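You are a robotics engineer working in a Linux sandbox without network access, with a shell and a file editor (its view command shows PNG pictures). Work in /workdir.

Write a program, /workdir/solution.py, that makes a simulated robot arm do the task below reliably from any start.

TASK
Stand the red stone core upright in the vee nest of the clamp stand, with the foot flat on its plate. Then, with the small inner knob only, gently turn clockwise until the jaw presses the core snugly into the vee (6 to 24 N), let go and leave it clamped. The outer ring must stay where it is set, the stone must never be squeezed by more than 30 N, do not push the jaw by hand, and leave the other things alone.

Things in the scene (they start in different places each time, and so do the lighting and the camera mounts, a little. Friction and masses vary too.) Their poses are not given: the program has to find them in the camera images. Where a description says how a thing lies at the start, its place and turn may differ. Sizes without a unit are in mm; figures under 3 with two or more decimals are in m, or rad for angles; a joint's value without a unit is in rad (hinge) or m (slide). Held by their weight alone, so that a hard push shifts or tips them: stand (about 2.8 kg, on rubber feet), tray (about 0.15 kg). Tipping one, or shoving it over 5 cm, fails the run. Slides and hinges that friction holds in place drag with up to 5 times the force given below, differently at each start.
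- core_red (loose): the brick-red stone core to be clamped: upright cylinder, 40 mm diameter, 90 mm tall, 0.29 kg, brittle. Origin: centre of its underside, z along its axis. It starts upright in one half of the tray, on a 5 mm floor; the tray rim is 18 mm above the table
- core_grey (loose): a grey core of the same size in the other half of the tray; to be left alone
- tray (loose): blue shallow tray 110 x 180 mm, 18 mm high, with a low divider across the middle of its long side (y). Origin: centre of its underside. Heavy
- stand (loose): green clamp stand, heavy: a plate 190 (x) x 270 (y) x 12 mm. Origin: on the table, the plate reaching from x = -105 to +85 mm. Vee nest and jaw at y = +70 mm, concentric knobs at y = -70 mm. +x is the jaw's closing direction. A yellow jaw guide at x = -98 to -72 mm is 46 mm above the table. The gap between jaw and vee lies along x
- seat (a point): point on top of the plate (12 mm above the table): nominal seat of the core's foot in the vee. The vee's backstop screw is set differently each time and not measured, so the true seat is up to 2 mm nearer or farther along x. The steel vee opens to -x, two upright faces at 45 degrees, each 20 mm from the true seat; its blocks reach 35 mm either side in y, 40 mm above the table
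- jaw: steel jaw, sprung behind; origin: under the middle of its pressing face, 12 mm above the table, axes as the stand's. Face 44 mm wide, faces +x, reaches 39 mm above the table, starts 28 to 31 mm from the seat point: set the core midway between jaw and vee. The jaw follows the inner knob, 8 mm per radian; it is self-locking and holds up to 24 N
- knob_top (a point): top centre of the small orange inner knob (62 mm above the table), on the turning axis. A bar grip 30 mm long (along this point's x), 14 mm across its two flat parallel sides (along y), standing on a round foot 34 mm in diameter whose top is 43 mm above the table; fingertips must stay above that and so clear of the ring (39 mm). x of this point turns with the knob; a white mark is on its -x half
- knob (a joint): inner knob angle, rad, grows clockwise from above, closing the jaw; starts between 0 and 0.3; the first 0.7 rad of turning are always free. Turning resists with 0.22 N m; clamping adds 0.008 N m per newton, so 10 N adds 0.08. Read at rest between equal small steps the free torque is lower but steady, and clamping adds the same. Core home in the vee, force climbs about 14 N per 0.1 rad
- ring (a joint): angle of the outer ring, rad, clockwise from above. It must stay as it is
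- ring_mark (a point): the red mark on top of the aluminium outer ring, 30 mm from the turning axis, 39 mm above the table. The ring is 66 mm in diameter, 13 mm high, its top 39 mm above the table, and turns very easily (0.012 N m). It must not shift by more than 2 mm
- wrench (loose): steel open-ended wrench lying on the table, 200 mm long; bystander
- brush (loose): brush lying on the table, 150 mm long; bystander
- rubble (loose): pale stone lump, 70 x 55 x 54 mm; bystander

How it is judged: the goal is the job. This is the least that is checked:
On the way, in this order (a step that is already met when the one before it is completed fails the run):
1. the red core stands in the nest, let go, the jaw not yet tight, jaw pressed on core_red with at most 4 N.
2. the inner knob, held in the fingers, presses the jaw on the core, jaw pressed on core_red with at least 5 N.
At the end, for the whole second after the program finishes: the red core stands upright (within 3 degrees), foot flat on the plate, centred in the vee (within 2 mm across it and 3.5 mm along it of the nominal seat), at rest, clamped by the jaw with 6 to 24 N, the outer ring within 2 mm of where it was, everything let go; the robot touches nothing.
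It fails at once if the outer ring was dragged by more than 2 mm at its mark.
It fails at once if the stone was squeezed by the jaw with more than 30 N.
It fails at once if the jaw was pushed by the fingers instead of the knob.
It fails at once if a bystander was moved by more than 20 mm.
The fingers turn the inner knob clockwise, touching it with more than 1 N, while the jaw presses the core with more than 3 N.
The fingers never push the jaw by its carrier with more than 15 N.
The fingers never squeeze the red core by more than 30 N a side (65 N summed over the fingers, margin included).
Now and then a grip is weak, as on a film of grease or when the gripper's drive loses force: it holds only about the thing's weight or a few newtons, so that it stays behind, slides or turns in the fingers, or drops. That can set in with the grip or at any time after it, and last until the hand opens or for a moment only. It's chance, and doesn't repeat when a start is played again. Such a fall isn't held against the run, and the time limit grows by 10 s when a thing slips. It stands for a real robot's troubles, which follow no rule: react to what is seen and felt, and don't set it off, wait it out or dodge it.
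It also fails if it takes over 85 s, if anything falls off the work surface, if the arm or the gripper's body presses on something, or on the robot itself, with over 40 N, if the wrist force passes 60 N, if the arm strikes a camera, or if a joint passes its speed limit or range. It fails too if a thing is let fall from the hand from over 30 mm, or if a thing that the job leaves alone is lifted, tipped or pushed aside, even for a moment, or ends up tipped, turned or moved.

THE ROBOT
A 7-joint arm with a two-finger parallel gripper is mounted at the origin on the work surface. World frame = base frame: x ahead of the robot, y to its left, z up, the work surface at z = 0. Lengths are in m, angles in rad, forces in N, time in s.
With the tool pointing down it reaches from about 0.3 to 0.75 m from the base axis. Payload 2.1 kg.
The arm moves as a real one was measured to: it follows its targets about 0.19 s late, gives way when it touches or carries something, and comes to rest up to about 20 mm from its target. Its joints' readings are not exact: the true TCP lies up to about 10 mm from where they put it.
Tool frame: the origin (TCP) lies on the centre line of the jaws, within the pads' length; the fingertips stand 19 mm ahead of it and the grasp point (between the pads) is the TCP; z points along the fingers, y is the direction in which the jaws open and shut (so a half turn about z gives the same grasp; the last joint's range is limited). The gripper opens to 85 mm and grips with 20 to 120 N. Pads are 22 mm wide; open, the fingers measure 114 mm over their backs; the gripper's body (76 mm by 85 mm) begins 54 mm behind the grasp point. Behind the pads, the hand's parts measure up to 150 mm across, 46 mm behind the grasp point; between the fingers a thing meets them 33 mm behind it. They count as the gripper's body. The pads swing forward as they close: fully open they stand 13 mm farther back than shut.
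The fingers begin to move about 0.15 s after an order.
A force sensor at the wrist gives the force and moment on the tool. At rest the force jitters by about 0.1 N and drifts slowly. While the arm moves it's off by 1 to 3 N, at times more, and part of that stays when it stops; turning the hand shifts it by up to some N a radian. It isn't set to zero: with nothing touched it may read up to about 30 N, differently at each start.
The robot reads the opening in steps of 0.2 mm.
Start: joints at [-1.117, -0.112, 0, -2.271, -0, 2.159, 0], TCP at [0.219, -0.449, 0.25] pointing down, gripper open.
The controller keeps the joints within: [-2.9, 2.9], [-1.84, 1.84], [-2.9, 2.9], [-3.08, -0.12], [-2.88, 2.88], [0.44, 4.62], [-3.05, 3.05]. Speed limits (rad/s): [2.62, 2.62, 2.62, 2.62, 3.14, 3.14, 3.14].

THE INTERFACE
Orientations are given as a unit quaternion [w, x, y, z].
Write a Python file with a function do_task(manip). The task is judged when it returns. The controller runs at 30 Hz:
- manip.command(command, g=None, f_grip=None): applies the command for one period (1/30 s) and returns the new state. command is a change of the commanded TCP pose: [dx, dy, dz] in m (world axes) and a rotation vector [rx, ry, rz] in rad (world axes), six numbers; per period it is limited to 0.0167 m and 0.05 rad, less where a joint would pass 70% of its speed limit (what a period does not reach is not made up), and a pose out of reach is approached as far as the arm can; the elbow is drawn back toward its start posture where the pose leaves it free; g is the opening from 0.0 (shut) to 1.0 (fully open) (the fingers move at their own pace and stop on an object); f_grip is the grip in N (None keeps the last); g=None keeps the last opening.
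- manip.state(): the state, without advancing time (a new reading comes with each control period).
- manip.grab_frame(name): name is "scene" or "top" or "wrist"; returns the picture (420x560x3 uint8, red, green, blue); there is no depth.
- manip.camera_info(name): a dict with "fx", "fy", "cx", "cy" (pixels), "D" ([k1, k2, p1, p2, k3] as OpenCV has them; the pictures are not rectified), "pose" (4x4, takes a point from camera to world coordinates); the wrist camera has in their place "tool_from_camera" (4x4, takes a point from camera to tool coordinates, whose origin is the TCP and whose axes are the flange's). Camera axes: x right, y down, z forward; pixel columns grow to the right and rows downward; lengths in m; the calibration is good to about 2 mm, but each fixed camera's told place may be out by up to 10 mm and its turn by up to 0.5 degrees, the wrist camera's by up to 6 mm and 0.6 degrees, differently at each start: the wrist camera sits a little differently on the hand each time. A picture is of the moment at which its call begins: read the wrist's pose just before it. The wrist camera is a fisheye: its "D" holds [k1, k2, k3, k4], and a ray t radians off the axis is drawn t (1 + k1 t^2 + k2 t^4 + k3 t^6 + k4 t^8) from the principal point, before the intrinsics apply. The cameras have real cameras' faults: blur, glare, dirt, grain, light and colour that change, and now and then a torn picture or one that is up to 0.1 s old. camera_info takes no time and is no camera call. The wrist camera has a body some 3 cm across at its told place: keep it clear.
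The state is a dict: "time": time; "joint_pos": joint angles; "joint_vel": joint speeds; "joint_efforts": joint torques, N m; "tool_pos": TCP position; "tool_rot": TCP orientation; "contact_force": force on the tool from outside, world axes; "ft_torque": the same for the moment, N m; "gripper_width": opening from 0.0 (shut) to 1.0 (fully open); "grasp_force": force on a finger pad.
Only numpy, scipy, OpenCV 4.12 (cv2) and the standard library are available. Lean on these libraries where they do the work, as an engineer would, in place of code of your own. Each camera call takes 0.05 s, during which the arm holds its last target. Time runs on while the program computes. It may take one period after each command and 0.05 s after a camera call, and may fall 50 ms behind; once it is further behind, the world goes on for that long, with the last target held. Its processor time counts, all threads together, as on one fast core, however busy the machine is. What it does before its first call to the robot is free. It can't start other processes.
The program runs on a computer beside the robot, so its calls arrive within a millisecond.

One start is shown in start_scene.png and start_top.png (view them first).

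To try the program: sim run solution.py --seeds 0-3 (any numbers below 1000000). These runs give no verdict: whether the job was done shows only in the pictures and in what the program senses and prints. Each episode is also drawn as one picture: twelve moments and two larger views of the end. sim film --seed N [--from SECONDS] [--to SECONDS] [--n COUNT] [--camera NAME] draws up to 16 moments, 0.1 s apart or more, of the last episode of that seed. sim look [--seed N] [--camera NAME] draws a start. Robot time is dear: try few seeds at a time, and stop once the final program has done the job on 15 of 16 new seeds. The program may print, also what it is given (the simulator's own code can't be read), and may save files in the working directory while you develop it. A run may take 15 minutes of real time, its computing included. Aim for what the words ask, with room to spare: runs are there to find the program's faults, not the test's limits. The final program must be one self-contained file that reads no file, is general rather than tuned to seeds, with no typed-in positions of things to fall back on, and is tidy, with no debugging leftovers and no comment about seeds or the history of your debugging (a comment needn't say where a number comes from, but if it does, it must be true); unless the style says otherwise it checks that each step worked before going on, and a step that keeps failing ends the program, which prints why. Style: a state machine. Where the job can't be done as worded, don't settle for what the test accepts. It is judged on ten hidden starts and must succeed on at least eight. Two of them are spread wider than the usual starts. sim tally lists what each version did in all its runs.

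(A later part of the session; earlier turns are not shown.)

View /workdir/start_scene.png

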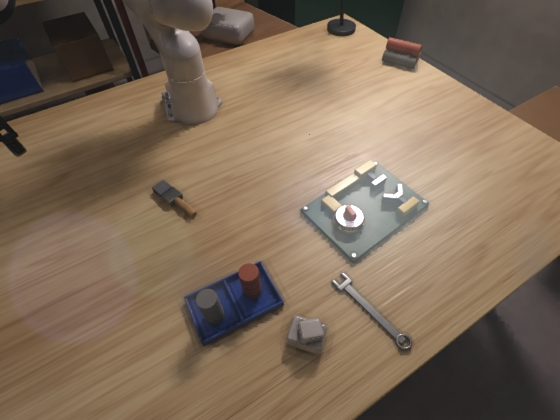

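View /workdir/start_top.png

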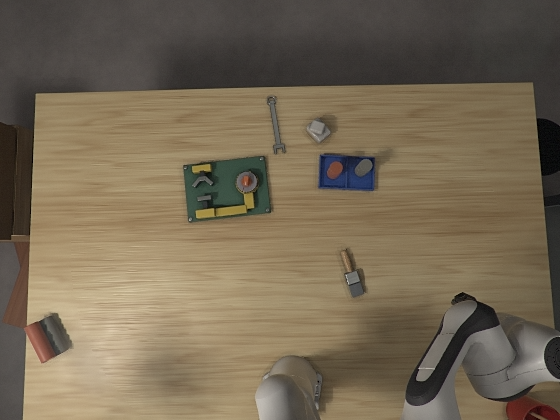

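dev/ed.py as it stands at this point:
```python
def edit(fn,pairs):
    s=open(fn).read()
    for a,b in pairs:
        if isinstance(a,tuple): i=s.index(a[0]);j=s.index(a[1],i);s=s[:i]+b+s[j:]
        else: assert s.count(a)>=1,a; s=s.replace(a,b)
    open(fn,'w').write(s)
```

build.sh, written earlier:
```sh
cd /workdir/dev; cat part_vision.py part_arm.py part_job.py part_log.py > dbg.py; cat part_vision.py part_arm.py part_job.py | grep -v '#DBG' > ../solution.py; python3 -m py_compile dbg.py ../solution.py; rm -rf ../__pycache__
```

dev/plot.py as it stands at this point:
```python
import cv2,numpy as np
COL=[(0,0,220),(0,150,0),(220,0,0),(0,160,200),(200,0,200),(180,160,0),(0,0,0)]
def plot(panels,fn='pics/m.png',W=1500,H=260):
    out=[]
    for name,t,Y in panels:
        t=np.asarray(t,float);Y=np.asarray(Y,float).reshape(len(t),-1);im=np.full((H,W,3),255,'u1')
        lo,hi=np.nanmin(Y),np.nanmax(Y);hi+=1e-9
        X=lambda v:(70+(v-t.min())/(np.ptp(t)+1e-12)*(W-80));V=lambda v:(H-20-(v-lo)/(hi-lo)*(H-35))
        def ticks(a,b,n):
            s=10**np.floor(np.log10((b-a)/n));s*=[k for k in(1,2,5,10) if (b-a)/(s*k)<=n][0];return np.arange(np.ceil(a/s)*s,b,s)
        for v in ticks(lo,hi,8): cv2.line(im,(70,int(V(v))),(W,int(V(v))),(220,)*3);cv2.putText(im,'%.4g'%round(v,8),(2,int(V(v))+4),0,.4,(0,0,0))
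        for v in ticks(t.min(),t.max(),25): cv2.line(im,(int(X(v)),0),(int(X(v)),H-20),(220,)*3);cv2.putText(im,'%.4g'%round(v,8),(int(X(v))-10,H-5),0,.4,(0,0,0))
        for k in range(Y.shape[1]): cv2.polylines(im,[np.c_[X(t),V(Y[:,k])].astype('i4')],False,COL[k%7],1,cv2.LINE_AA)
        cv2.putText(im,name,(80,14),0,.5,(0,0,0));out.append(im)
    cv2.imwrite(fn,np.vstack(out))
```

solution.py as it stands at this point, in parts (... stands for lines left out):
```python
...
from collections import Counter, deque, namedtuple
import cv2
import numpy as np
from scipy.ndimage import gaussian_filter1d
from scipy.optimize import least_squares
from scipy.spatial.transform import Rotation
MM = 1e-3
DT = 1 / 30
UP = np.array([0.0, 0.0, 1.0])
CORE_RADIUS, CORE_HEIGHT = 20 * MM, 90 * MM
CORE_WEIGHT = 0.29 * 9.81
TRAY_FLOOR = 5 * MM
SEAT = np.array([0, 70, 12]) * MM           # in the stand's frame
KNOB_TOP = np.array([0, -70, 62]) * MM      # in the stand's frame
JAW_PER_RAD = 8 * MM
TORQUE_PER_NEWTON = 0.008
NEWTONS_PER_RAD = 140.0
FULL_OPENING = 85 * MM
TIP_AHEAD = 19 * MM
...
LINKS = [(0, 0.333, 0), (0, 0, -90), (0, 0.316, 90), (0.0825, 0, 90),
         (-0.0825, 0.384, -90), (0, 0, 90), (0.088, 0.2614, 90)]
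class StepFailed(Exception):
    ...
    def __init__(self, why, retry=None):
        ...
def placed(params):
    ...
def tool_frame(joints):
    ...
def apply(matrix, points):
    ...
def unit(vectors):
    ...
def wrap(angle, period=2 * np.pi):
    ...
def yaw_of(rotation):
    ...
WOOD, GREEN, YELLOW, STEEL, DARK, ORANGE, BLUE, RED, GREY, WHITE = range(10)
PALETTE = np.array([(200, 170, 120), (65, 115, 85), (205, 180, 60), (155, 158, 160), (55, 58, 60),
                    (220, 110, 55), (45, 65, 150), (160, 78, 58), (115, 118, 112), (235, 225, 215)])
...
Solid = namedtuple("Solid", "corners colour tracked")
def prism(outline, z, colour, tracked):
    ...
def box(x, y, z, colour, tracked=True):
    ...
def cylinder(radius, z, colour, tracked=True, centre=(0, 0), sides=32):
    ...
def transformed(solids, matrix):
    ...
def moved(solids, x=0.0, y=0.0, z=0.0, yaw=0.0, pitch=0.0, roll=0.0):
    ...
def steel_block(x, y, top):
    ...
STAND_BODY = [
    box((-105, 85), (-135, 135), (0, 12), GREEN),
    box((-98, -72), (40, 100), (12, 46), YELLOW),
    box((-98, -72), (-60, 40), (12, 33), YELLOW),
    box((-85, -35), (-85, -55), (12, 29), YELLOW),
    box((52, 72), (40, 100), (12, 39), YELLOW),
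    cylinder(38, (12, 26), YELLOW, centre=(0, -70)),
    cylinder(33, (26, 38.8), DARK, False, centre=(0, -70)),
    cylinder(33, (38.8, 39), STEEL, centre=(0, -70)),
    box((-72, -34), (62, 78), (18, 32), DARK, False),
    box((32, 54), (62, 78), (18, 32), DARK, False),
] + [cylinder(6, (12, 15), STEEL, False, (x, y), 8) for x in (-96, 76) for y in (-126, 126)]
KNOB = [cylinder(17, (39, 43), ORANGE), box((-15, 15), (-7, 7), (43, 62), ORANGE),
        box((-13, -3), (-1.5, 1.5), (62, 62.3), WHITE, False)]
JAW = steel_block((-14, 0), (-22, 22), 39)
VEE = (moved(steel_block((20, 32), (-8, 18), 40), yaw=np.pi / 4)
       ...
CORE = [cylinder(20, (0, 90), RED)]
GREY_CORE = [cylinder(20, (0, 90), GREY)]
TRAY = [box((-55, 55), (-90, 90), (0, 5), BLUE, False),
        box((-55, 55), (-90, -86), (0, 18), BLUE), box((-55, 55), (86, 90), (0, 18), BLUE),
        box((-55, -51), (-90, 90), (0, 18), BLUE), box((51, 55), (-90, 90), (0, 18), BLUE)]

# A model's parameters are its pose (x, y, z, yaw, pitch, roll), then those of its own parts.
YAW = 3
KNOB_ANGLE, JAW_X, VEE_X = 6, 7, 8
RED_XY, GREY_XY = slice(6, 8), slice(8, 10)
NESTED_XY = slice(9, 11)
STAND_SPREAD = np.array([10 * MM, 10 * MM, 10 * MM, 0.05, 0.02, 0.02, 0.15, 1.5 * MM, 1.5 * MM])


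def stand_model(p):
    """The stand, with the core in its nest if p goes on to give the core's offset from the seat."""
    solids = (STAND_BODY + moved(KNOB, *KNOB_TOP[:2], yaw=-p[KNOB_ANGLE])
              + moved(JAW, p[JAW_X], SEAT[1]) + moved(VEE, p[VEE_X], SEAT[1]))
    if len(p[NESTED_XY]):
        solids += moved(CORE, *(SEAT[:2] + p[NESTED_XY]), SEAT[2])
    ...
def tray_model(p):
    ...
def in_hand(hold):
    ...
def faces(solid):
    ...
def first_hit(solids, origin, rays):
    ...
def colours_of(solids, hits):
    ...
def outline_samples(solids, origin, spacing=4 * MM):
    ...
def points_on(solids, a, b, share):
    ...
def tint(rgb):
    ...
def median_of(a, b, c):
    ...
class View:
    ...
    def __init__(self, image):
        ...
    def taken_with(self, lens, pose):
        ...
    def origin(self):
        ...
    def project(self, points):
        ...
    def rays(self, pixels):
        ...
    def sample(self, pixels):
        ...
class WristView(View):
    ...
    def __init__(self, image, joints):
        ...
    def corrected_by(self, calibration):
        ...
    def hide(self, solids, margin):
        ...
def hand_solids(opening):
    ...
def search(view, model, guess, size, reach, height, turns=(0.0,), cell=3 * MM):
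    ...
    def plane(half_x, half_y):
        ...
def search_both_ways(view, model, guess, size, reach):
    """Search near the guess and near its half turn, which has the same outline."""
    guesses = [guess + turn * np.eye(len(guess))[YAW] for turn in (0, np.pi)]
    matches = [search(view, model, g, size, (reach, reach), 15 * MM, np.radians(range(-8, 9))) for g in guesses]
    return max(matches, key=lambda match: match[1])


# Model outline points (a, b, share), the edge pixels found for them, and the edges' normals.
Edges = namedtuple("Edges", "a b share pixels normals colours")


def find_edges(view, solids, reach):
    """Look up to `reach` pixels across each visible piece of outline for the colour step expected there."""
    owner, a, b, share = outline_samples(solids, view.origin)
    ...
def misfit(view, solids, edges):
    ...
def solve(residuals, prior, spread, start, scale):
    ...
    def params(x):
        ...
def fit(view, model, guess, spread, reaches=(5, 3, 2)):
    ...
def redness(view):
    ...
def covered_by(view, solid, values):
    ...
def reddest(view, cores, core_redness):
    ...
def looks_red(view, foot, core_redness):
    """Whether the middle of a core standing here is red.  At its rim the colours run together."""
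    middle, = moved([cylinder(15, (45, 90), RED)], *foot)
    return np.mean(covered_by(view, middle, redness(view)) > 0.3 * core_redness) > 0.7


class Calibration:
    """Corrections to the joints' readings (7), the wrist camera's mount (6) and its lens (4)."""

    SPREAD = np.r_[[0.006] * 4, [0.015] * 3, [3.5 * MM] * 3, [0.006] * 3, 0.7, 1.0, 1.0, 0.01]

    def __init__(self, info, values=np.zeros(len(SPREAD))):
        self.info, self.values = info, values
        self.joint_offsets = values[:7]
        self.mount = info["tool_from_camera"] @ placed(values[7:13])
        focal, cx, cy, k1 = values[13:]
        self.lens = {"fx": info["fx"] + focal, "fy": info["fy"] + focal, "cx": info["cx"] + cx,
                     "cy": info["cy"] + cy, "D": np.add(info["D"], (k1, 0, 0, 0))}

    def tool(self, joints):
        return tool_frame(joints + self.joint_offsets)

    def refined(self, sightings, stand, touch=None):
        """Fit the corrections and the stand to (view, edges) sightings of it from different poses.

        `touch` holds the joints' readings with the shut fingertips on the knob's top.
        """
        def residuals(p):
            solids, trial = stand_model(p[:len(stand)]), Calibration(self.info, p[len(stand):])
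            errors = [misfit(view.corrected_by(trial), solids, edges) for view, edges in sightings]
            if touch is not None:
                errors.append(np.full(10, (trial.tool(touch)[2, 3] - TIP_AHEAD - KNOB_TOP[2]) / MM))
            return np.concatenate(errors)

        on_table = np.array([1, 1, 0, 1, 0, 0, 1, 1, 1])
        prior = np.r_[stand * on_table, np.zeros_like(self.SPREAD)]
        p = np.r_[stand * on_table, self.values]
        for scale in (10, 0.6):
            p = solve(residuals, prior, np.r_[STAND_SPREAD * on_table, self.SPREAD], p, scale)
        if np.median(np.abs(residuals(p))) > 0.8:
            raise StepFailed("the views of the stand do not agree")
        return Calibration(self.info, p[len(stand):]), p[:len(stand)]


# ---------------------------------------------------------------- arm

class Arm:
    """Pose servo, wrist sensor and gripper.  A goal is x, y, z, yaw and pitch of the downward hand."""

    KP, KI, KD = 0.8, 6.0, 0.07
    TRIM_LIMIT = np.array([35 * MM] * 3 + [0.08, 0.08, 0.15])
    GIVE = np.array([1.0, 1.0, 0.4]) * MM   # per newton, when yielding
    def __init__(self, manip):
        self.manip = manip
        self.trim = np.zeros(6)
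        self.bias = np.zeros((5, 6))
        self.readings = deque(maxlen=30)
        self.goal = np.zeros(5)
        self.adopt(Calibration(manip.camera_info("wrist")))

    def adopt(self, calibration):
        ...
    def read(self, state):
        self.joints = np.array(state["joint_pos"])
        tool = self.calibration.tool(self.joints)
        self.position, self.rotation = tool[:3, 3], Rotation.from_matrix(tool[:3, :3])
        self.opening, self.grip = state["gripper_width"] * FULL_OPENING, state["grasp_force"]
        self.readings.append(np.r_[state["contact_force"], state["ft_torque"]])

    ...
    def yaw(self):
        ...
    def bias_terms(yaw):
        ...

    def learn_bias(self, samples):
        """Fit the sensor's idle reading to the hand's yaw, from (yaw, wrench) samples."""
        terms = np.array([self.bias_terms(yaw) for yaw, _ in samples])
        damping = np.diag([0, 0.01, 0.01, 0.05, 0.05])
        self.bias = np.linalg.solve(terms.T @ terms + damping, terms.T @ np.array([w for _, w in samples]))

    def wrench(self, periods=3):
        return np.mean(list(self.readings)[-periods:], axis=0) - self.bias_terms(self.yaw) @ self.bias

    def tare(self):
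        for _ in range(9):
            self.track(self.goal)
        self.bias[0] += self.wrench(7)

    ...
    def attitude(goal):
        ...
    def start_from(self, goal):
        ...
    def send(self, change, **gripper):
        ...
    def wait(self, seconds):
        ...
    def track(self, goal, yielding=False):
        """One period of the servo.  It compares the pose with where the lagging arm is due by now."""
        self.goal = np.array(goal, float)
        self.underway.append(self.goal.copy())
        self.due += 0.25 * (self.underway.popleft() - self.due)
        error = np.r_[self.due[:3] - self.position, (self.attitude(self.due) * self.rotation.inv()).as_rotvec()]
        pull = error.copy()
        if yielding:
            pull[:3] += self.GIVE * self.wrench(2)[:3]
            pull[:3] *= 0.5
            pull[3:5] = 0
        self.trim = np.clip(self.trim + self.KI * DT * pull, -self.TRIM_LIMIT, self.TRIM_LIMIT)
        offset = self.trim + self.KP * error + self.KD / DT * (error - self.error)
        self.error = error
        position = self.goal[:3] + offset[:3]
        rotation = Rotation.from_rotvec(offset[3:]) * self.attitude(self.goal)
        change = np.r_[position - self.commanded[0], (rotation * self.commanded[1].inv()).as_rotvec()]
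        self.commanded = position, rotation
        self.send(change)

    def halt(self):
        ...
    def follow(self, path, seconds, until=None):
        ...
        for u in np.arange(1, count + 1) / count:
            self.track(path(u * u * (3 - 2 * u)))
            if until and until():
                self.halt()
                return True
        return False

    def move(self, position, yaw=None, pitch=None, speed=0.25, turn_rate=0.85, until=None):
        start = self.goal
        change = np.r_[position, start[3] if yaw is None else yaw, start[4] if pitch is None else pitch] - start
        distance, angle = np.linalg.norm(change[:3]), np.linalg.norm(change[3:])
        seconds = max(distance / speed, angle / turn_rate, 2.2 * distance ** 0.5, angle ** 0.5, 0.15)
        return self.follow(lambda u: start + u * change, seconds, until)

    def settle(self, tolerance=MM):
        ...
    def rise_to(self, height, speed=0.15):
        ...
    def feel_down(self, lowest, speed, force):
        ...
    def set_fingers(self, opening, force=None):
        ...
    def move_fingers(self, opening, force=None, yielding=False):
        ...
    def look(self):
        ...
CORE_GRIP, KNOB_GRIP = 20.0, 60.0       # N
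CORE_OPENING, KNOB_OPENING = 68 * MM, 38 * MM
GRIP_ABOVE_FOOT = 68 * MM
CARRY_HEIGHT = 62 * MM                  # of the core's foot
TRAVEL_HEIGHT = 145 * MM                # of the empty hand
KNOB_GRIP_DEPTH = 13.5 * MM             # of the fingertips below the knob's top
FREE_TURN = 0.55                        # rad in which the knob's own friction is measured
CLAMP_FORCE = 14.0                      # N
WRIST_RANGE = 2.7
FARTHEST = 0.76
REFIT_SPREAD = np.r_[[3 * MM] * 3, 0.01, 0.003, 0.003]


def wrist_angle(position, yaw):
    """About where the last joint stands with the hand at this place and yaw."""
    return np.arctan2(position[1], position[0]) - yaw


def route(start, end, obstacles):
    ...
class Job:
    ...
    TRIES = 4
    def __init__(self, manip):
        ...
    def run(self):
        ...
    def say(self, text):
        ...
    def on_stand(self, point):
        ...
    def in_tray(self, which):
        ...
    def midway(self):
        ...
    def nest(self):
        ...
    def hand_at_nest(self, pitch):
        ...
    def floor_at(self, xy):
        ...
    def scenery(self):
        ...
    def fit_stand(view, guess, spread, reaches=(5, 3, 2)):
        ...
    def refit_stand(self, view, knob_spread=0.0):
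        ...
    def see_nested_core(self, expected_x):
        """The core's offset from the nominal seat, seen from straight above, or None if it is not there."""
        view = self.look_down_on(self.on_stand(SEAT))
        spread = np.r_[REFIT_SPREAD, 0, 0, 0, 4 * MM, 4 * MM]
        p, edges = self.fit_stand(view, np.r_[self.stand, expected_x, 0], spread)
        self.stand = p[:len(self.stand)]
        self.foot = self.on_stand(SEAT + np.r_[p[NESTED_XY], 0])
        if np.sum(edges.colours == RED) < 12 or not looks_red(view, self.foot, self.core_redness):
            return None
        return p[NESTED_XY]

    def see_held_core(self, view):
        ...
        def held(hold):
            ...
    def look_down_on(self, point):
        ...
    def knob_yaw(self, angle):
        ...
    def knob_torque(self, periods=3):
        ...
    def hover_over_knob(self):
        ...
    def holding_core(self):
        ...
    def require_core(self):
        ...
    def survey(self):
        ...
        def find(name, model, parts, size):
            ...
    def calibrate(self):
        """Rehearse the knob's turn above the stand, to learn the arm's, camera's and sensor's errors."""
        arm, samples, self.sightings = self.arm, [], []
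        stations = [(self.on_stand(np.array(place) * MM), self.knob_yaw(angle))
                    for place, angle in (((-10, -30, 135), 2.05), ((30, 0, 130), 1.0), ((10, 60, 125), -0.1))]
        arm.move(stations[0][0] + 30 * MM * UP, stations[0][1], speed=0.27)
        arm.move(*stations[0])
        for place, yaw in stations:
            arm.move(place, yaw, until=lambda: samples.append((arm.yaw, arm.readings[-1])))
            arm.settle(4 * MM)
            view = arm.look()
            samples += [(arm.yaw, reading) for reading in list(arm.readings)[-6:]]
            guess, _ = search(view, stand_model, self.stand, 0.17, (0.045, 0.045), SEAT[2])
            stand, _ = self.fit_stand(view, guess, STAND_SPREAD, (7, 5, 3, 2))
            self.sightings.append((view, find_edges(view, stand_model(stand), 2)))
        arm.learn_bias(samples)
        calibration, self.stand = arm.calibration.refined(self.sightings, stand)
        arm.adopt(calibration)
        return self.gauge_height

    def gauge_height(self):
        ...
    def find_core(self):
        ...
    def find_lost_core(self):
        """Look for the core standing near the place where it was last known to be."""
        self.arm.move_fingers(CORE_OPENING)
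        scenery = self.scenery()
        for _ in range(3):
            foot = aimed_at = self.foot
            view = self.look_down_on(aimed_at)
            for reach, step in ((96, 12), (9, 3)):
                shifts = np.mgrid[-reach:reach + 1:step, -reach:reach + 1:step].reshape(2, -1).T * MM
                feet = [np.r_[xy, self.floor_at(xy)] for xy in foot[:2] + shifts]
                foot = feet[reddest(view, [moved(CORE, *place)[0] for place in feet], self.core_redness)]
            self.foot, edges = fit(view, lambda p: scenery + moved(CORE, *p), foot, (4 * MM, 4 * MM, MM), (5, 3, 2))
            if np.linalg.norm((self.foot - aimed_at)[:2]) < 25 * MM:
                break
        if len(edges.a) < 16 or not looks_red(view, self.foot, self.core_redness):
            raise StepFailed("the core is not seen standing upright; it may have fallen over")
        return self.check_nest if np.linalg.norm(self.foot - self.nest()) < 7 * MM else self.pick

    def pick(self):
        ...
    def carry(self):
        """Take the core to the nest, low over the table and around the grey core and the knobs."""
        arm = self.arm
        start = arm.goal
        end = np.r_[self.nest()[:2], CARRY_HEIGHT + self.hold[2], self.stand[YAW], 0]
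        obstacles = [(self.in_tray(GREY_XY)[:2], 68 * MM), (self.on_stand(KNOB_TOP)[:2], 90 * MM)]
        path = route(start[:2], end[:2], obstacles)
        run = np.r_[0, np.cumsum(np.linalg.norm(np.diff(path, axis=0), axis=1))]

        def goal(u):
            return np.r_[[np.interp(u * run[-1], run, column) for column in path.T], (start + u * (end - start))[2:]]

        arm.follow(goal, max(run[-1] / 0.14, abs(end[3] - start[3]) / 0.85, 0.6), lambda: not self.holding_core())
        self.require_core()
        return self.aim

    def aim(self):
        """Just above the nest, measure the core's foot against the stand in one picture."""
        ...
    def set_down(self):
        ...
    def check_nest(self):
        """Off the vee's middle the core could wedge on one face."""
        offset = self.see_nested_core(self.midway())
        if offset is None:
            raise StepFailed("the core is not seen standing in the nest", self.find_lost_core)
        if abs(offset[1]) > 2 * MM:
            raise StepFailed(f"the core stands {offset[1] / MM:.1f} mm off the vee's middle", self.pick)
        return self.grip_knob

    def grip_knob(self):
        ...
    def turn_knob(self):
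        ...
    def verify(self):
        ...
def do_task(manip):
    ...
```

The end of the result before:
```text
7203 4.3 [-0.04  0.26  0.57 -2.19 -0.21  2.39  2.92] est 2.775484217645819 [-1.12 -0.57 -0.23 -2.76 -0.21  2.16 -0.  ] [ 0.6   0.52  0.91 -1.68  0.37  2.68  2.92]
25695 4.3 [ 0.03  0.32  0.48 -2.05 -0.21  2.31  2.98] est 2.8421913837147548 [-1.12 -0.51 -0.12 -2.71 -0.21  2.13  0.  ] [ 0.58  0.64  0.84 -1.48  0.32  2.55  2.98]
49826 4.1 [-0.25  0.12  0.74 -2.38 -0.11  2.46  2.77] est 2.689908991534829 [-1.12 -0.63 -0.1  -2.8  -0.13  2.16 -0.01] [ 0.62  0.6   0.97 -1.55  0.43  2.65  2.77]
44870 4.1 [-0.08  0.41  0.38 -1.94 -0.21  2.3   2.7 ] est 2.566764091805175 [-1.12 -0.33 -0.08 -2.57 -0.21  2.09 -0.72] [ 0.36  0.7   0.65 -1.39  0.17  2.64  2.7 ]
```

```bash
cd /workdir/dev; python3 - <<'E'
from ed import edit
edit('part_arm.py',[('self.opening, self.grip = state["gripper_width"] * FULL_OPENING, state["grasp_force"]','self.opening = state["gripper_width"] * FULL_OPENING'),
("        self.trim = np.zeros(6)\n","        self.trim = np.zeros(6)         # the servo's integral\n"),
("    def wrench(self, periods=3):\n",'    def wrench(self, periods=3):\n        """Force and moment on the tool, averaged over the last periods, less the idle reading."""\n'),
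("speed=0.25, turn_rate=0.85, until","speed=0.25, until"),("angle / turn_rate","angle / self.TURN_RATE"),("    TRIM_LIMIT =","    TURN_RATE = 0.85\n    TRIM_LIMIT ="),
('''is due by now."""''','''is due by now.

        When yielding, the hand gives way to forces and does not insist on its tilt.
        """''')])
edit('part_vision.py',[("the edge pixels found for them, and the edges' normals.","the edge pixels found for them, their normals, their solids' colours."),
("YAW = 3\n","# A spread says how far each parameter may be expected to lie from its first guess.\nYAW = 3\n"),
("1.5 * MM, 1.5 * MM])\n","1.5 * MM, 1.5 * MM])\nREFIT_SPREAD = np.array([3 * MM, 3 * MM, 3 * MM, 0.01, 0.003, 0.003])\n")])
edit('part_job.py',[(" arm.grip,",""),("REFIT_SPREAD = np.r_[[3 * MM] * 3, 0.01, 0.003, 0.003]\n",""),
("WRIST_RANGE = 2.7\nFARTHEST = 0.76\n","WRIST_RANGE = 2.7                       # rad of the last joint that are planned with\nFARTHEST = 0.76                         # m from the base's axis\n"),
("== RED) < 12 or","== RED) < 8 or"),("len(edges.a) < 16","len(edges.a) < 13"),
("        arm.follow(goal, max(run[-1] / 0.14, abs(end[3] - start[3]) / 0.85, 0.6), lambda: not self.holding_core())","        seconds = max(run[-1] / 0.14, abs(end[3] - start[3]) / arm.TURN_RATE, 0.6)\n        arm.follow(goal, seconds, until=lambda: not self.holding_core())"),
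("self.arm, [], []\n","self.arm, [], []\n\n        def record():\n            samples.append((arm.yaw, arm.readings[-1]))\n            return False\n\n"),("until=lambda: samples.append((arm.yaw, arm.readings[-1]))","until=record"),
('"""Off the vee\'s middle the core could wedge on one face."""','"""See that the core stands in the nest.  Off the vee\'s middle it could wedge on one face."""')])
E
sh build.sh; cd ..; grep -nE 'DBG|seed|print' solution.py; awk 'length>120' solution.py; sim run solution.py --seeds 1000-1003
```

```text
698:        print(f"{self.manip.state()['time']:5.1f} s  {text}")
seed 1000: ran (51.83 s, 1.31 s of it while the program computed)
  peaks (forces smoothed over 0.04 s; joint_speed as a share of its limit): {'wrist_N': 6.01, 'joint_speed': 0.54}
  printed:
     50.5 s  done: the core is clamped with about 14 N, seen -0.2 mm along and 0.4 mm across from the vee's seat
seed 1001: ran (51.33 s, 1.38 s of it while the program computed)
  peaks (forces smoothed over 0.04 s; joint_speed as a share of its limit): {'wrist_N': 5.53, 'joint_speed': 0.46}
  printed:
     50.0 s  done: the core is clamped with about 14 N, seen -0.2 mm along and 0.4 mm across from the vee's seat
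seed 1002: ran (54.3 s, 1.35 s of it while the program computed)
  peaks (forces smoothed over 0.04 s; joint_speed as a share of its limit): {'wrist_N': 6.53, 'joint_speed': 0.58}
  printed:
     53.0 s  done: the core is clamped with about 15 N, seen -1.1 mm along and 0.1 mm across from the vee's seat
seed 1003: ran (60.15 s, 1.37 s of it while the program computed)
  peaks (forces smoothed over 0.04 s; joint_speed as a share of its limit): {'wrist_N': 4.96, 'joint_speed': 0.63}
  printed:
     21.1 s  pick failed: the core is not in the fingers
     58.9 s  done: the core is clamped with about 13 N, seen -0.7 mm along and -0.1 mm across from the vee's seat
seed 1000 drawn, picture: /workdir/pics/film_35_1000.png
seed 1001 drawn, picture: /workdir/pics/film_35_1001.png
seed 1002 drawn, picture: /workdir/pics/film_35_1002.png
seed 1003 drawn, picture: /workdir/pics/film_35_1003.png
4 run
```

View /workdir/pics/film_35_1003.png

```bash
cd /workdir; sim run solution.py --seeds 1004-1009 | sed 's/(forces smoothed.*limit)//' | grep -v printed
```

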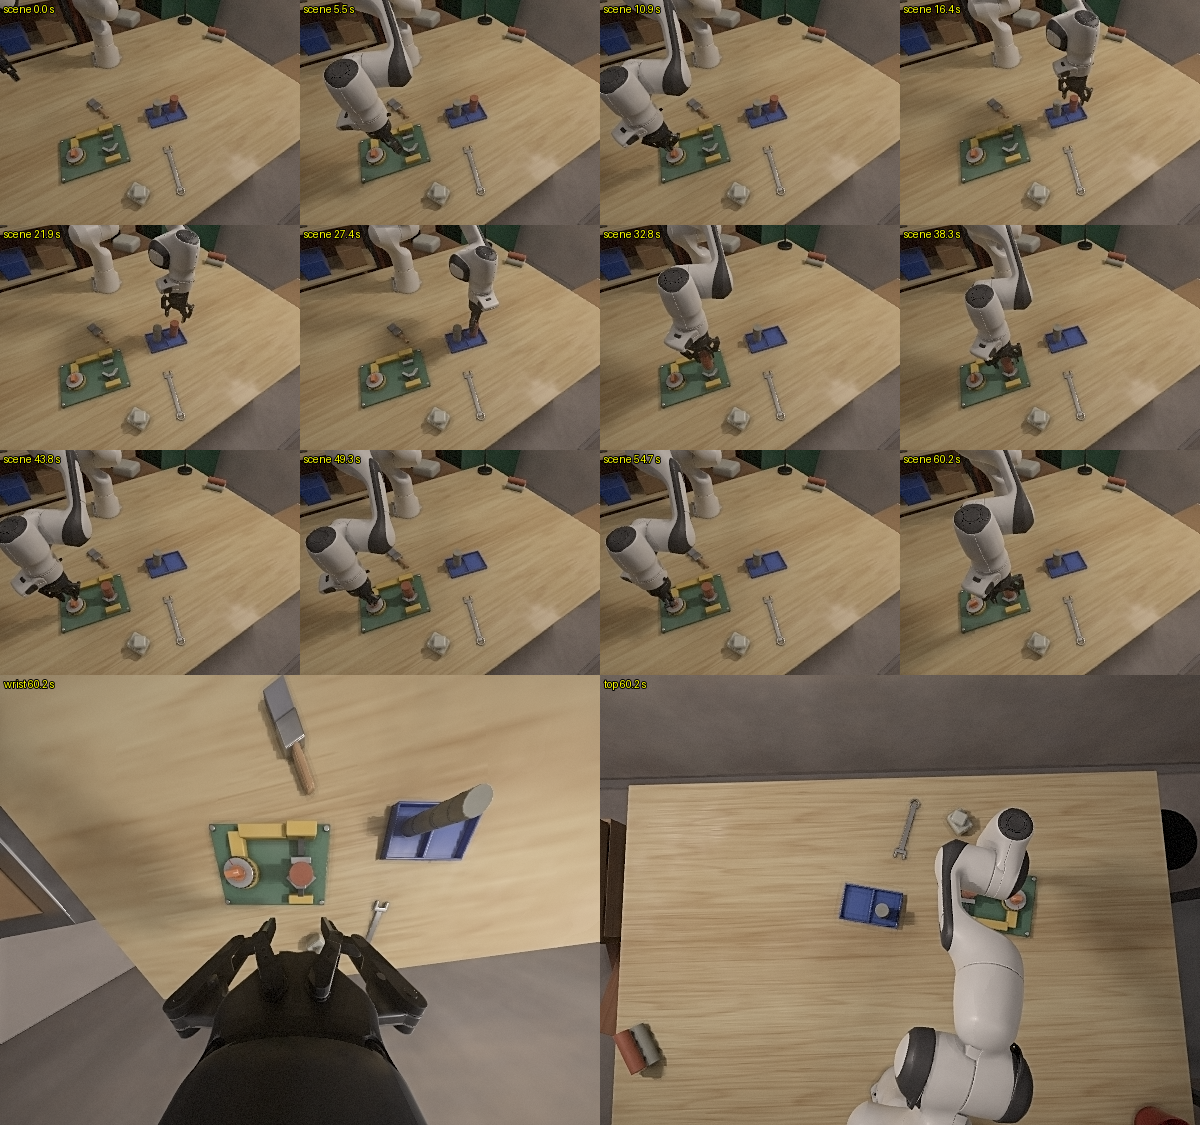

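```text
seed 1004: ran (50.9 s, 1.38 s of it while the program computed)
  peaks : {'wrist_N': 4.25, 'joint_speed': 0.46}
     49.6 s  done: the core is clamped with about 14 N, seen 0.4 mm along and 0.5 mm across from the vee's seat
seed 1005: ran (53.28 s, 1.33 s of it while the program computed)
  peaks : {'wrist_N': 6.16, 'joint_speed': 0.51}
     52.0 s  done: the core is clamped with about 14 N, seen -1.5 mm along and 0.1 mm across from the vee's seat
seed 1006: ran (53.15 s, 1.37 s of it while the program computed)
  peaks : {'wrist_N': 6.39, 'joint_speed': 0.52}
     51.9 s  done: the core is clamped with about 13 N, seen 0.9 mm along and 0.6 mm across from the vee's seat
seed 1007: ran (52.92 s, 1.37 s of it while the program computed)
  peaks : {'wrist_N': 6.51, 'joint_speed': 0.54}
     51.6 s  done: the core is clamped with about 16 N, seen -1.5 mm along and -0.0 mm across from the vee's seat
seed 1008: ran (54.88 s, 1.3 s of it while the program computed)
  peaks : {'wrist_N': 5.63, 'joint_speed': 0.45}
     53.6 s  done: the core is clamped with about 14 N, seen -0.5 mm along and 0.5 mm across from the vee's seat
seed 1009: ran (51.33 s, 1.32 s of it while the program computed)
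  peaks : {'wrist_N': 8.1, 'joint_speed': 0.48}
     50.0 s  done: the core is clamped with about 15 N, seen -0.4 mm along and 0.2 mm across from the vee's seat
seed 1004 drawn, picture: /workdir/pics/film_41_1004.png
seed 1005 drawn, picture: /workdir/pics/film_41_1005.png
seed 1006 drawn, picture: /workdir/pics/film_41_1006.png
seed 1007 drawn, picture: /workdir/pics/film_41_1007.png
seed 1008 drawn, picture: /workdir/pics/film_41_1008.png
seed 1009 drawn, picture: /workdir/pics/film_41_1009.png
6 run
```

```bash
cd /workdir; sim run solution.py --seeds 1010-1015 | sed 's/(forces smoothed.*limit)//' | grep -vE 'printed|drawn'; sim tally | tail -30; python3 - <<'E'
import cv2,glob,numpy as np
o=[]
for s in range(1000,1016):
    im=cv2.imread(glob.glob(f'pics/film_*_{s}.png')[0]);w=cv2.resize(im[805:925,195:345],(281,225),interpolation=cv2.INTER_CUBIC)
    o.append(np.hstack([im[:225,:300],im[450:675,900:],w]))
cv2.imwrite('pics/m.png',np.vstack([np.hstack(o[i:i+2]) for i in range(0,16,2)]))
E
```

View /workdir/pics/m.png

```text
seed 1010: ran (55.53 s, 1.32 s of it while the program computed)
  peaks : {'wrist_N': 4.76, 'joint_speed': 0.47}
     54.2 s  done: the core is clamped with about 13 N, seen -0.0 mm along and 0.9 mm across from the vee's seat
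seed 1011: ran (54.39 s, 1.31 s of it while the program computed)
  peaks : {'wrist_N': 6.09, 'joint_speed': 0.56}
     53.1 s  done: the core is clamped with about 13 N, seen -0.9 mm along and 0.7 mm across from the vee's seat
seed 1012: ran (59.61 s, 1.36 s of it while the program computed)
  peaks : {'wrist_N': 8.14, 'joint_speed': 0.46}
     20.8 s  pick failed: the core is not in the fingers
     58.3 s  done: the core is clamped with about 15 N, seen -0.1 mm along and 0.2 mm across from the vee's seat
seed 1013: ran (50.6 s, 1.32 s of it while the program computed)
  peaks : {'wrist_N': 5.74, 'joint_speed': 0.51}
     49.3 s  done: the core is clamped with about 13 N, seen -0.5 mm along and 0.2 mm across from the vee's seat
seed 1014: ran (53.41 s, 1.32 s of it while the program computed)
  peaks : {'wrist_N': 5.91, 'joint_speed': 0.51}
     52.1 s  done: the core is clamped with about 15 N, seen -1.6 mm along and -0.4 mm across from the vee's seat
seed 1015: ran (54.78 s, 1.32 s of it while the program computed)
  peaks : {'wrist_N': 8.1, 'joint_speed': 0.48}
     53.5 s  done: the core is clamped with about 14 N, seen 0.1 mm along and 0.7 mm across from the vee's seat
6 run
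versions 1-3: 3 runs
version 4, dev/dbg.py: 4 runs, on seeds 0-3; peak wrist force 0 N, highest fall 0 mm, largest shift of a thing to be left alone 0 mm
version 5, dev/dbg.py: 2 runs, on seeds 0-1; peak wrist force 8 N, highest fall 0 mm, largest shift of a thing to be left alone 0 mm
version 6, dev/dbg.py: 4 runs, on seeds 2-5; peak wrist force 9 N, highest fall 0 mm, largest shift of a thing to be left alone 0 mm
version 7, dev/dbg.py: 8 runs, on seeds 6-13; peak wrist force 10 N, highest fall 0 mm, largest shift of a thing to be left alone 0 mm
version 8, dev/inj.py: 1 runs, on seeds 14; peak wrist force 7 N, highest fall 38 mm, largest shift of a thing to be left alone 0 mm
version 9, dev/inj.py: 1 runs, on seeds 15; peak wrist force 6 N, highest fall 31 mm, largest shift of a thing to be left alone 0 mm
version 10, dev/inj.py: 1 runs, on seeds 16; peak wrist force 7 N, highest fall 32 mm, largest shift of a thing to be left alone 0 mm
version 11, dev/inj.py: 1 runs, on seeds 17; peak wrist force 6 N, highest fall 0 mm, largest shift of a thing to be left alone 0 mm
version 12, dev/inj.py: 1 runs, on seeds 9; peak wrist force 6 N, highest fall 0 mm, largest shift of a thing to be left alone 0 mm
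version 13, dev/dbg.py: 4 runs, on seeds 37,64,82,89; peak wrist force 9 N, highest fall 0 mm, largest shift of a thing to be left alone 0 mm
version 14, dev/inj.py: 1 runs, on seeds 92; peak wrist force 7 N, highest fall 0 mm, largest shift of a thing to be left alone 0 mm
version 15, solution.py as it stands: 16 runs, on seeds 1000-1015; peak wrist force 8 N, highest fall 0 mm, largest shift of a thing to be left alone 0 mm
```

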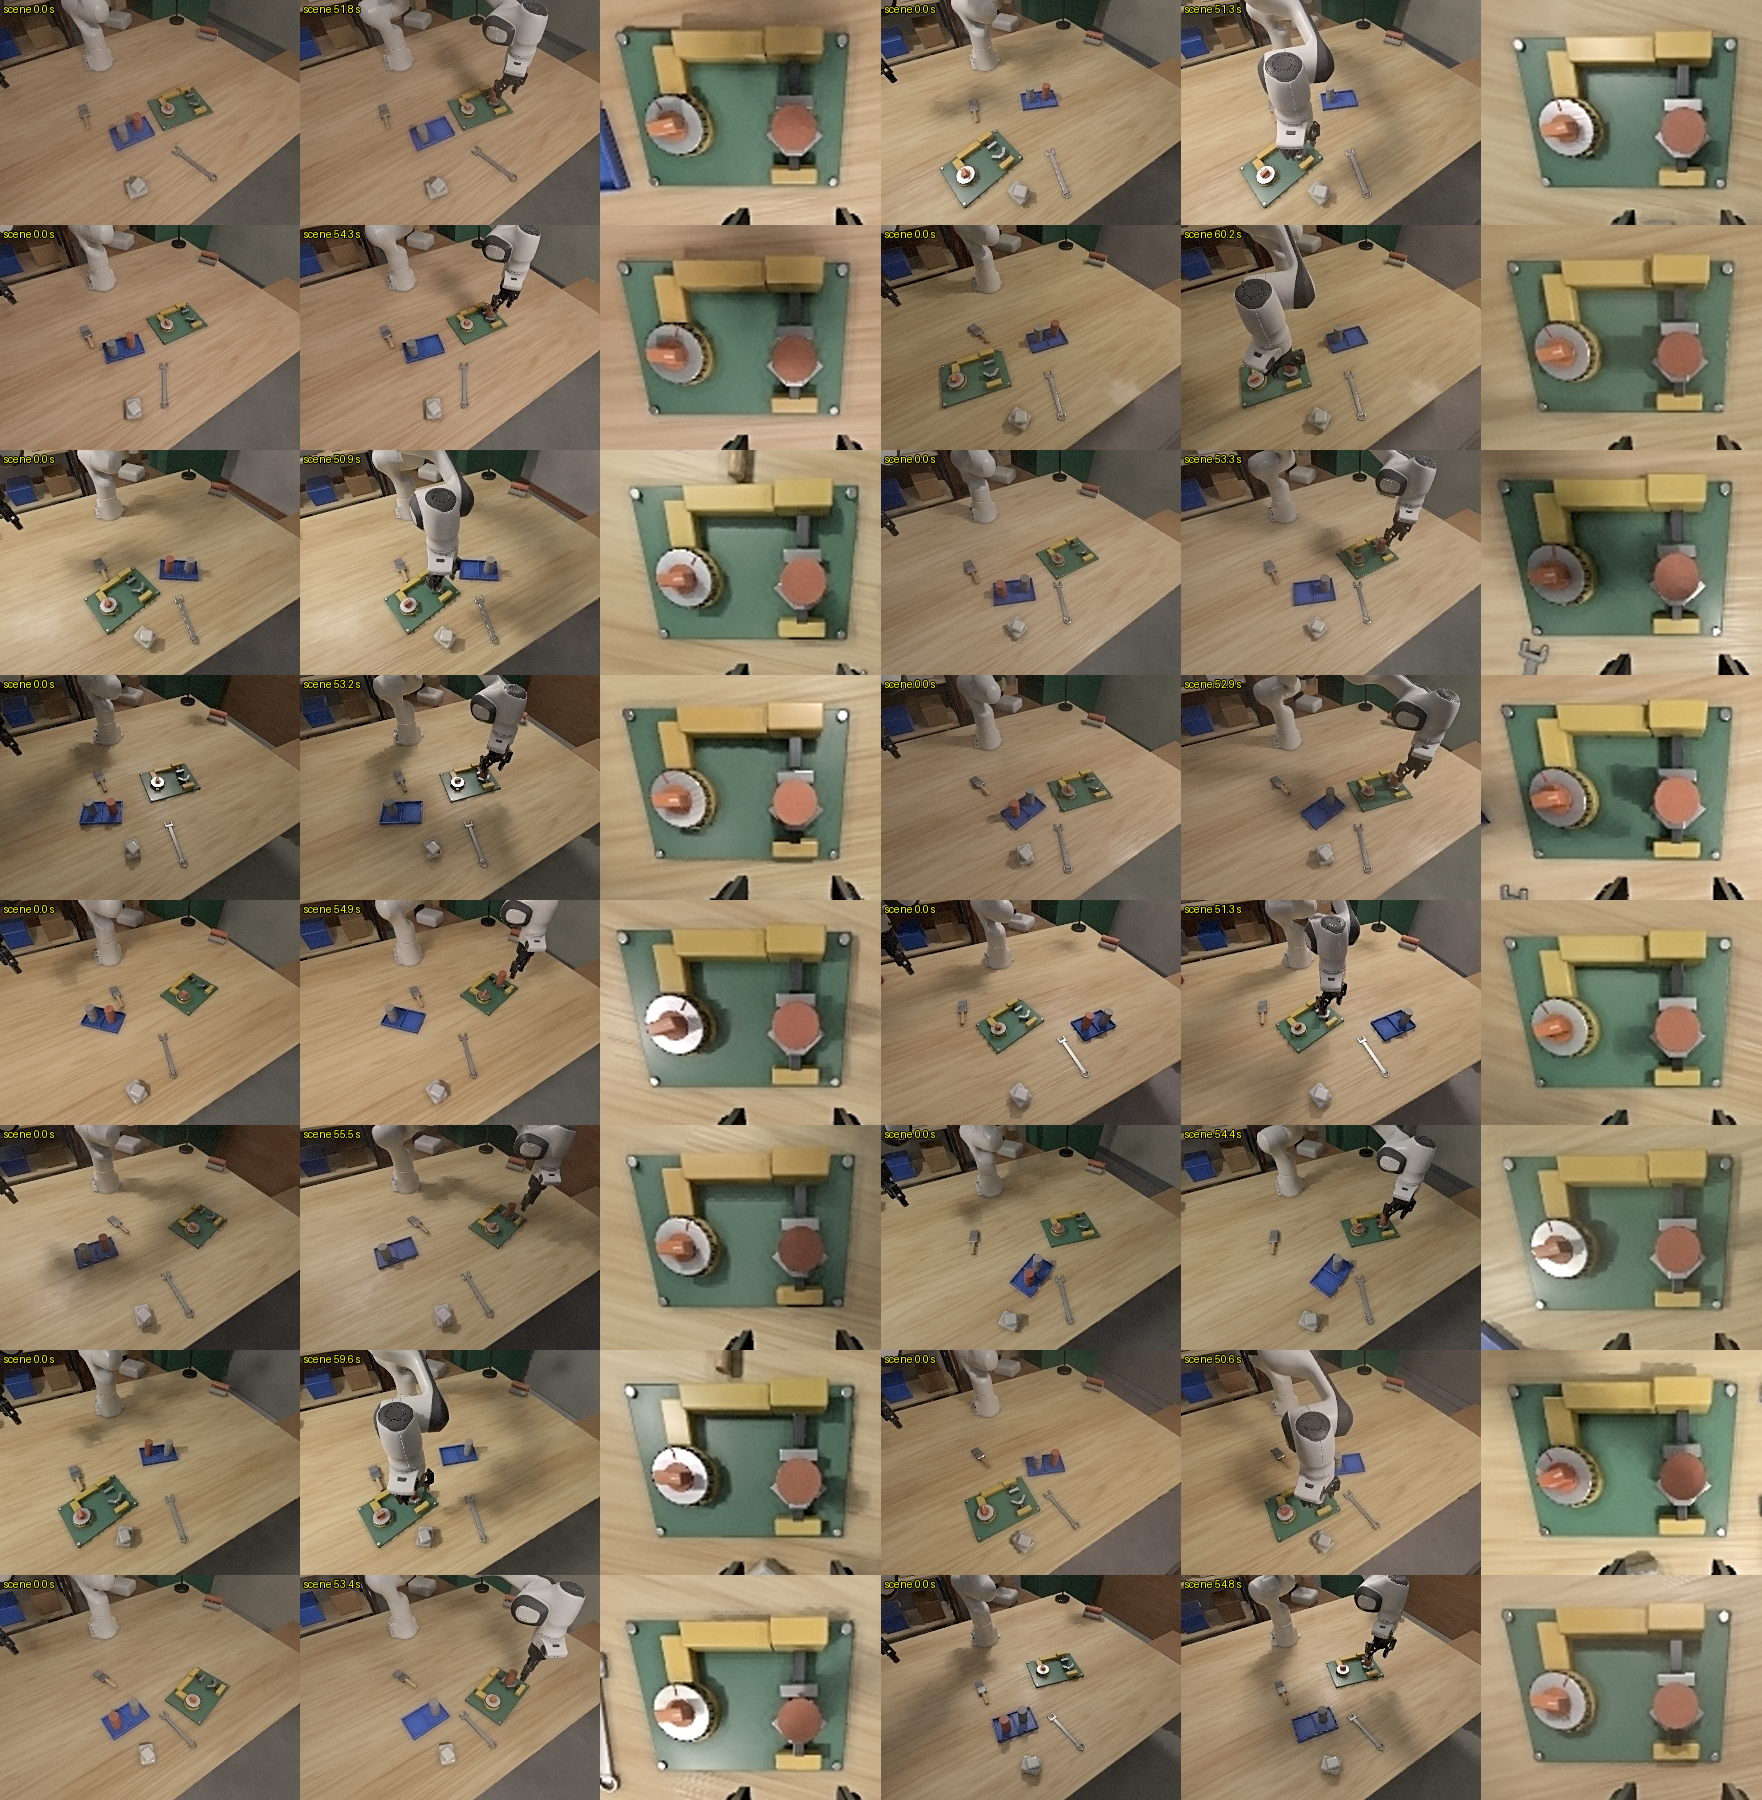

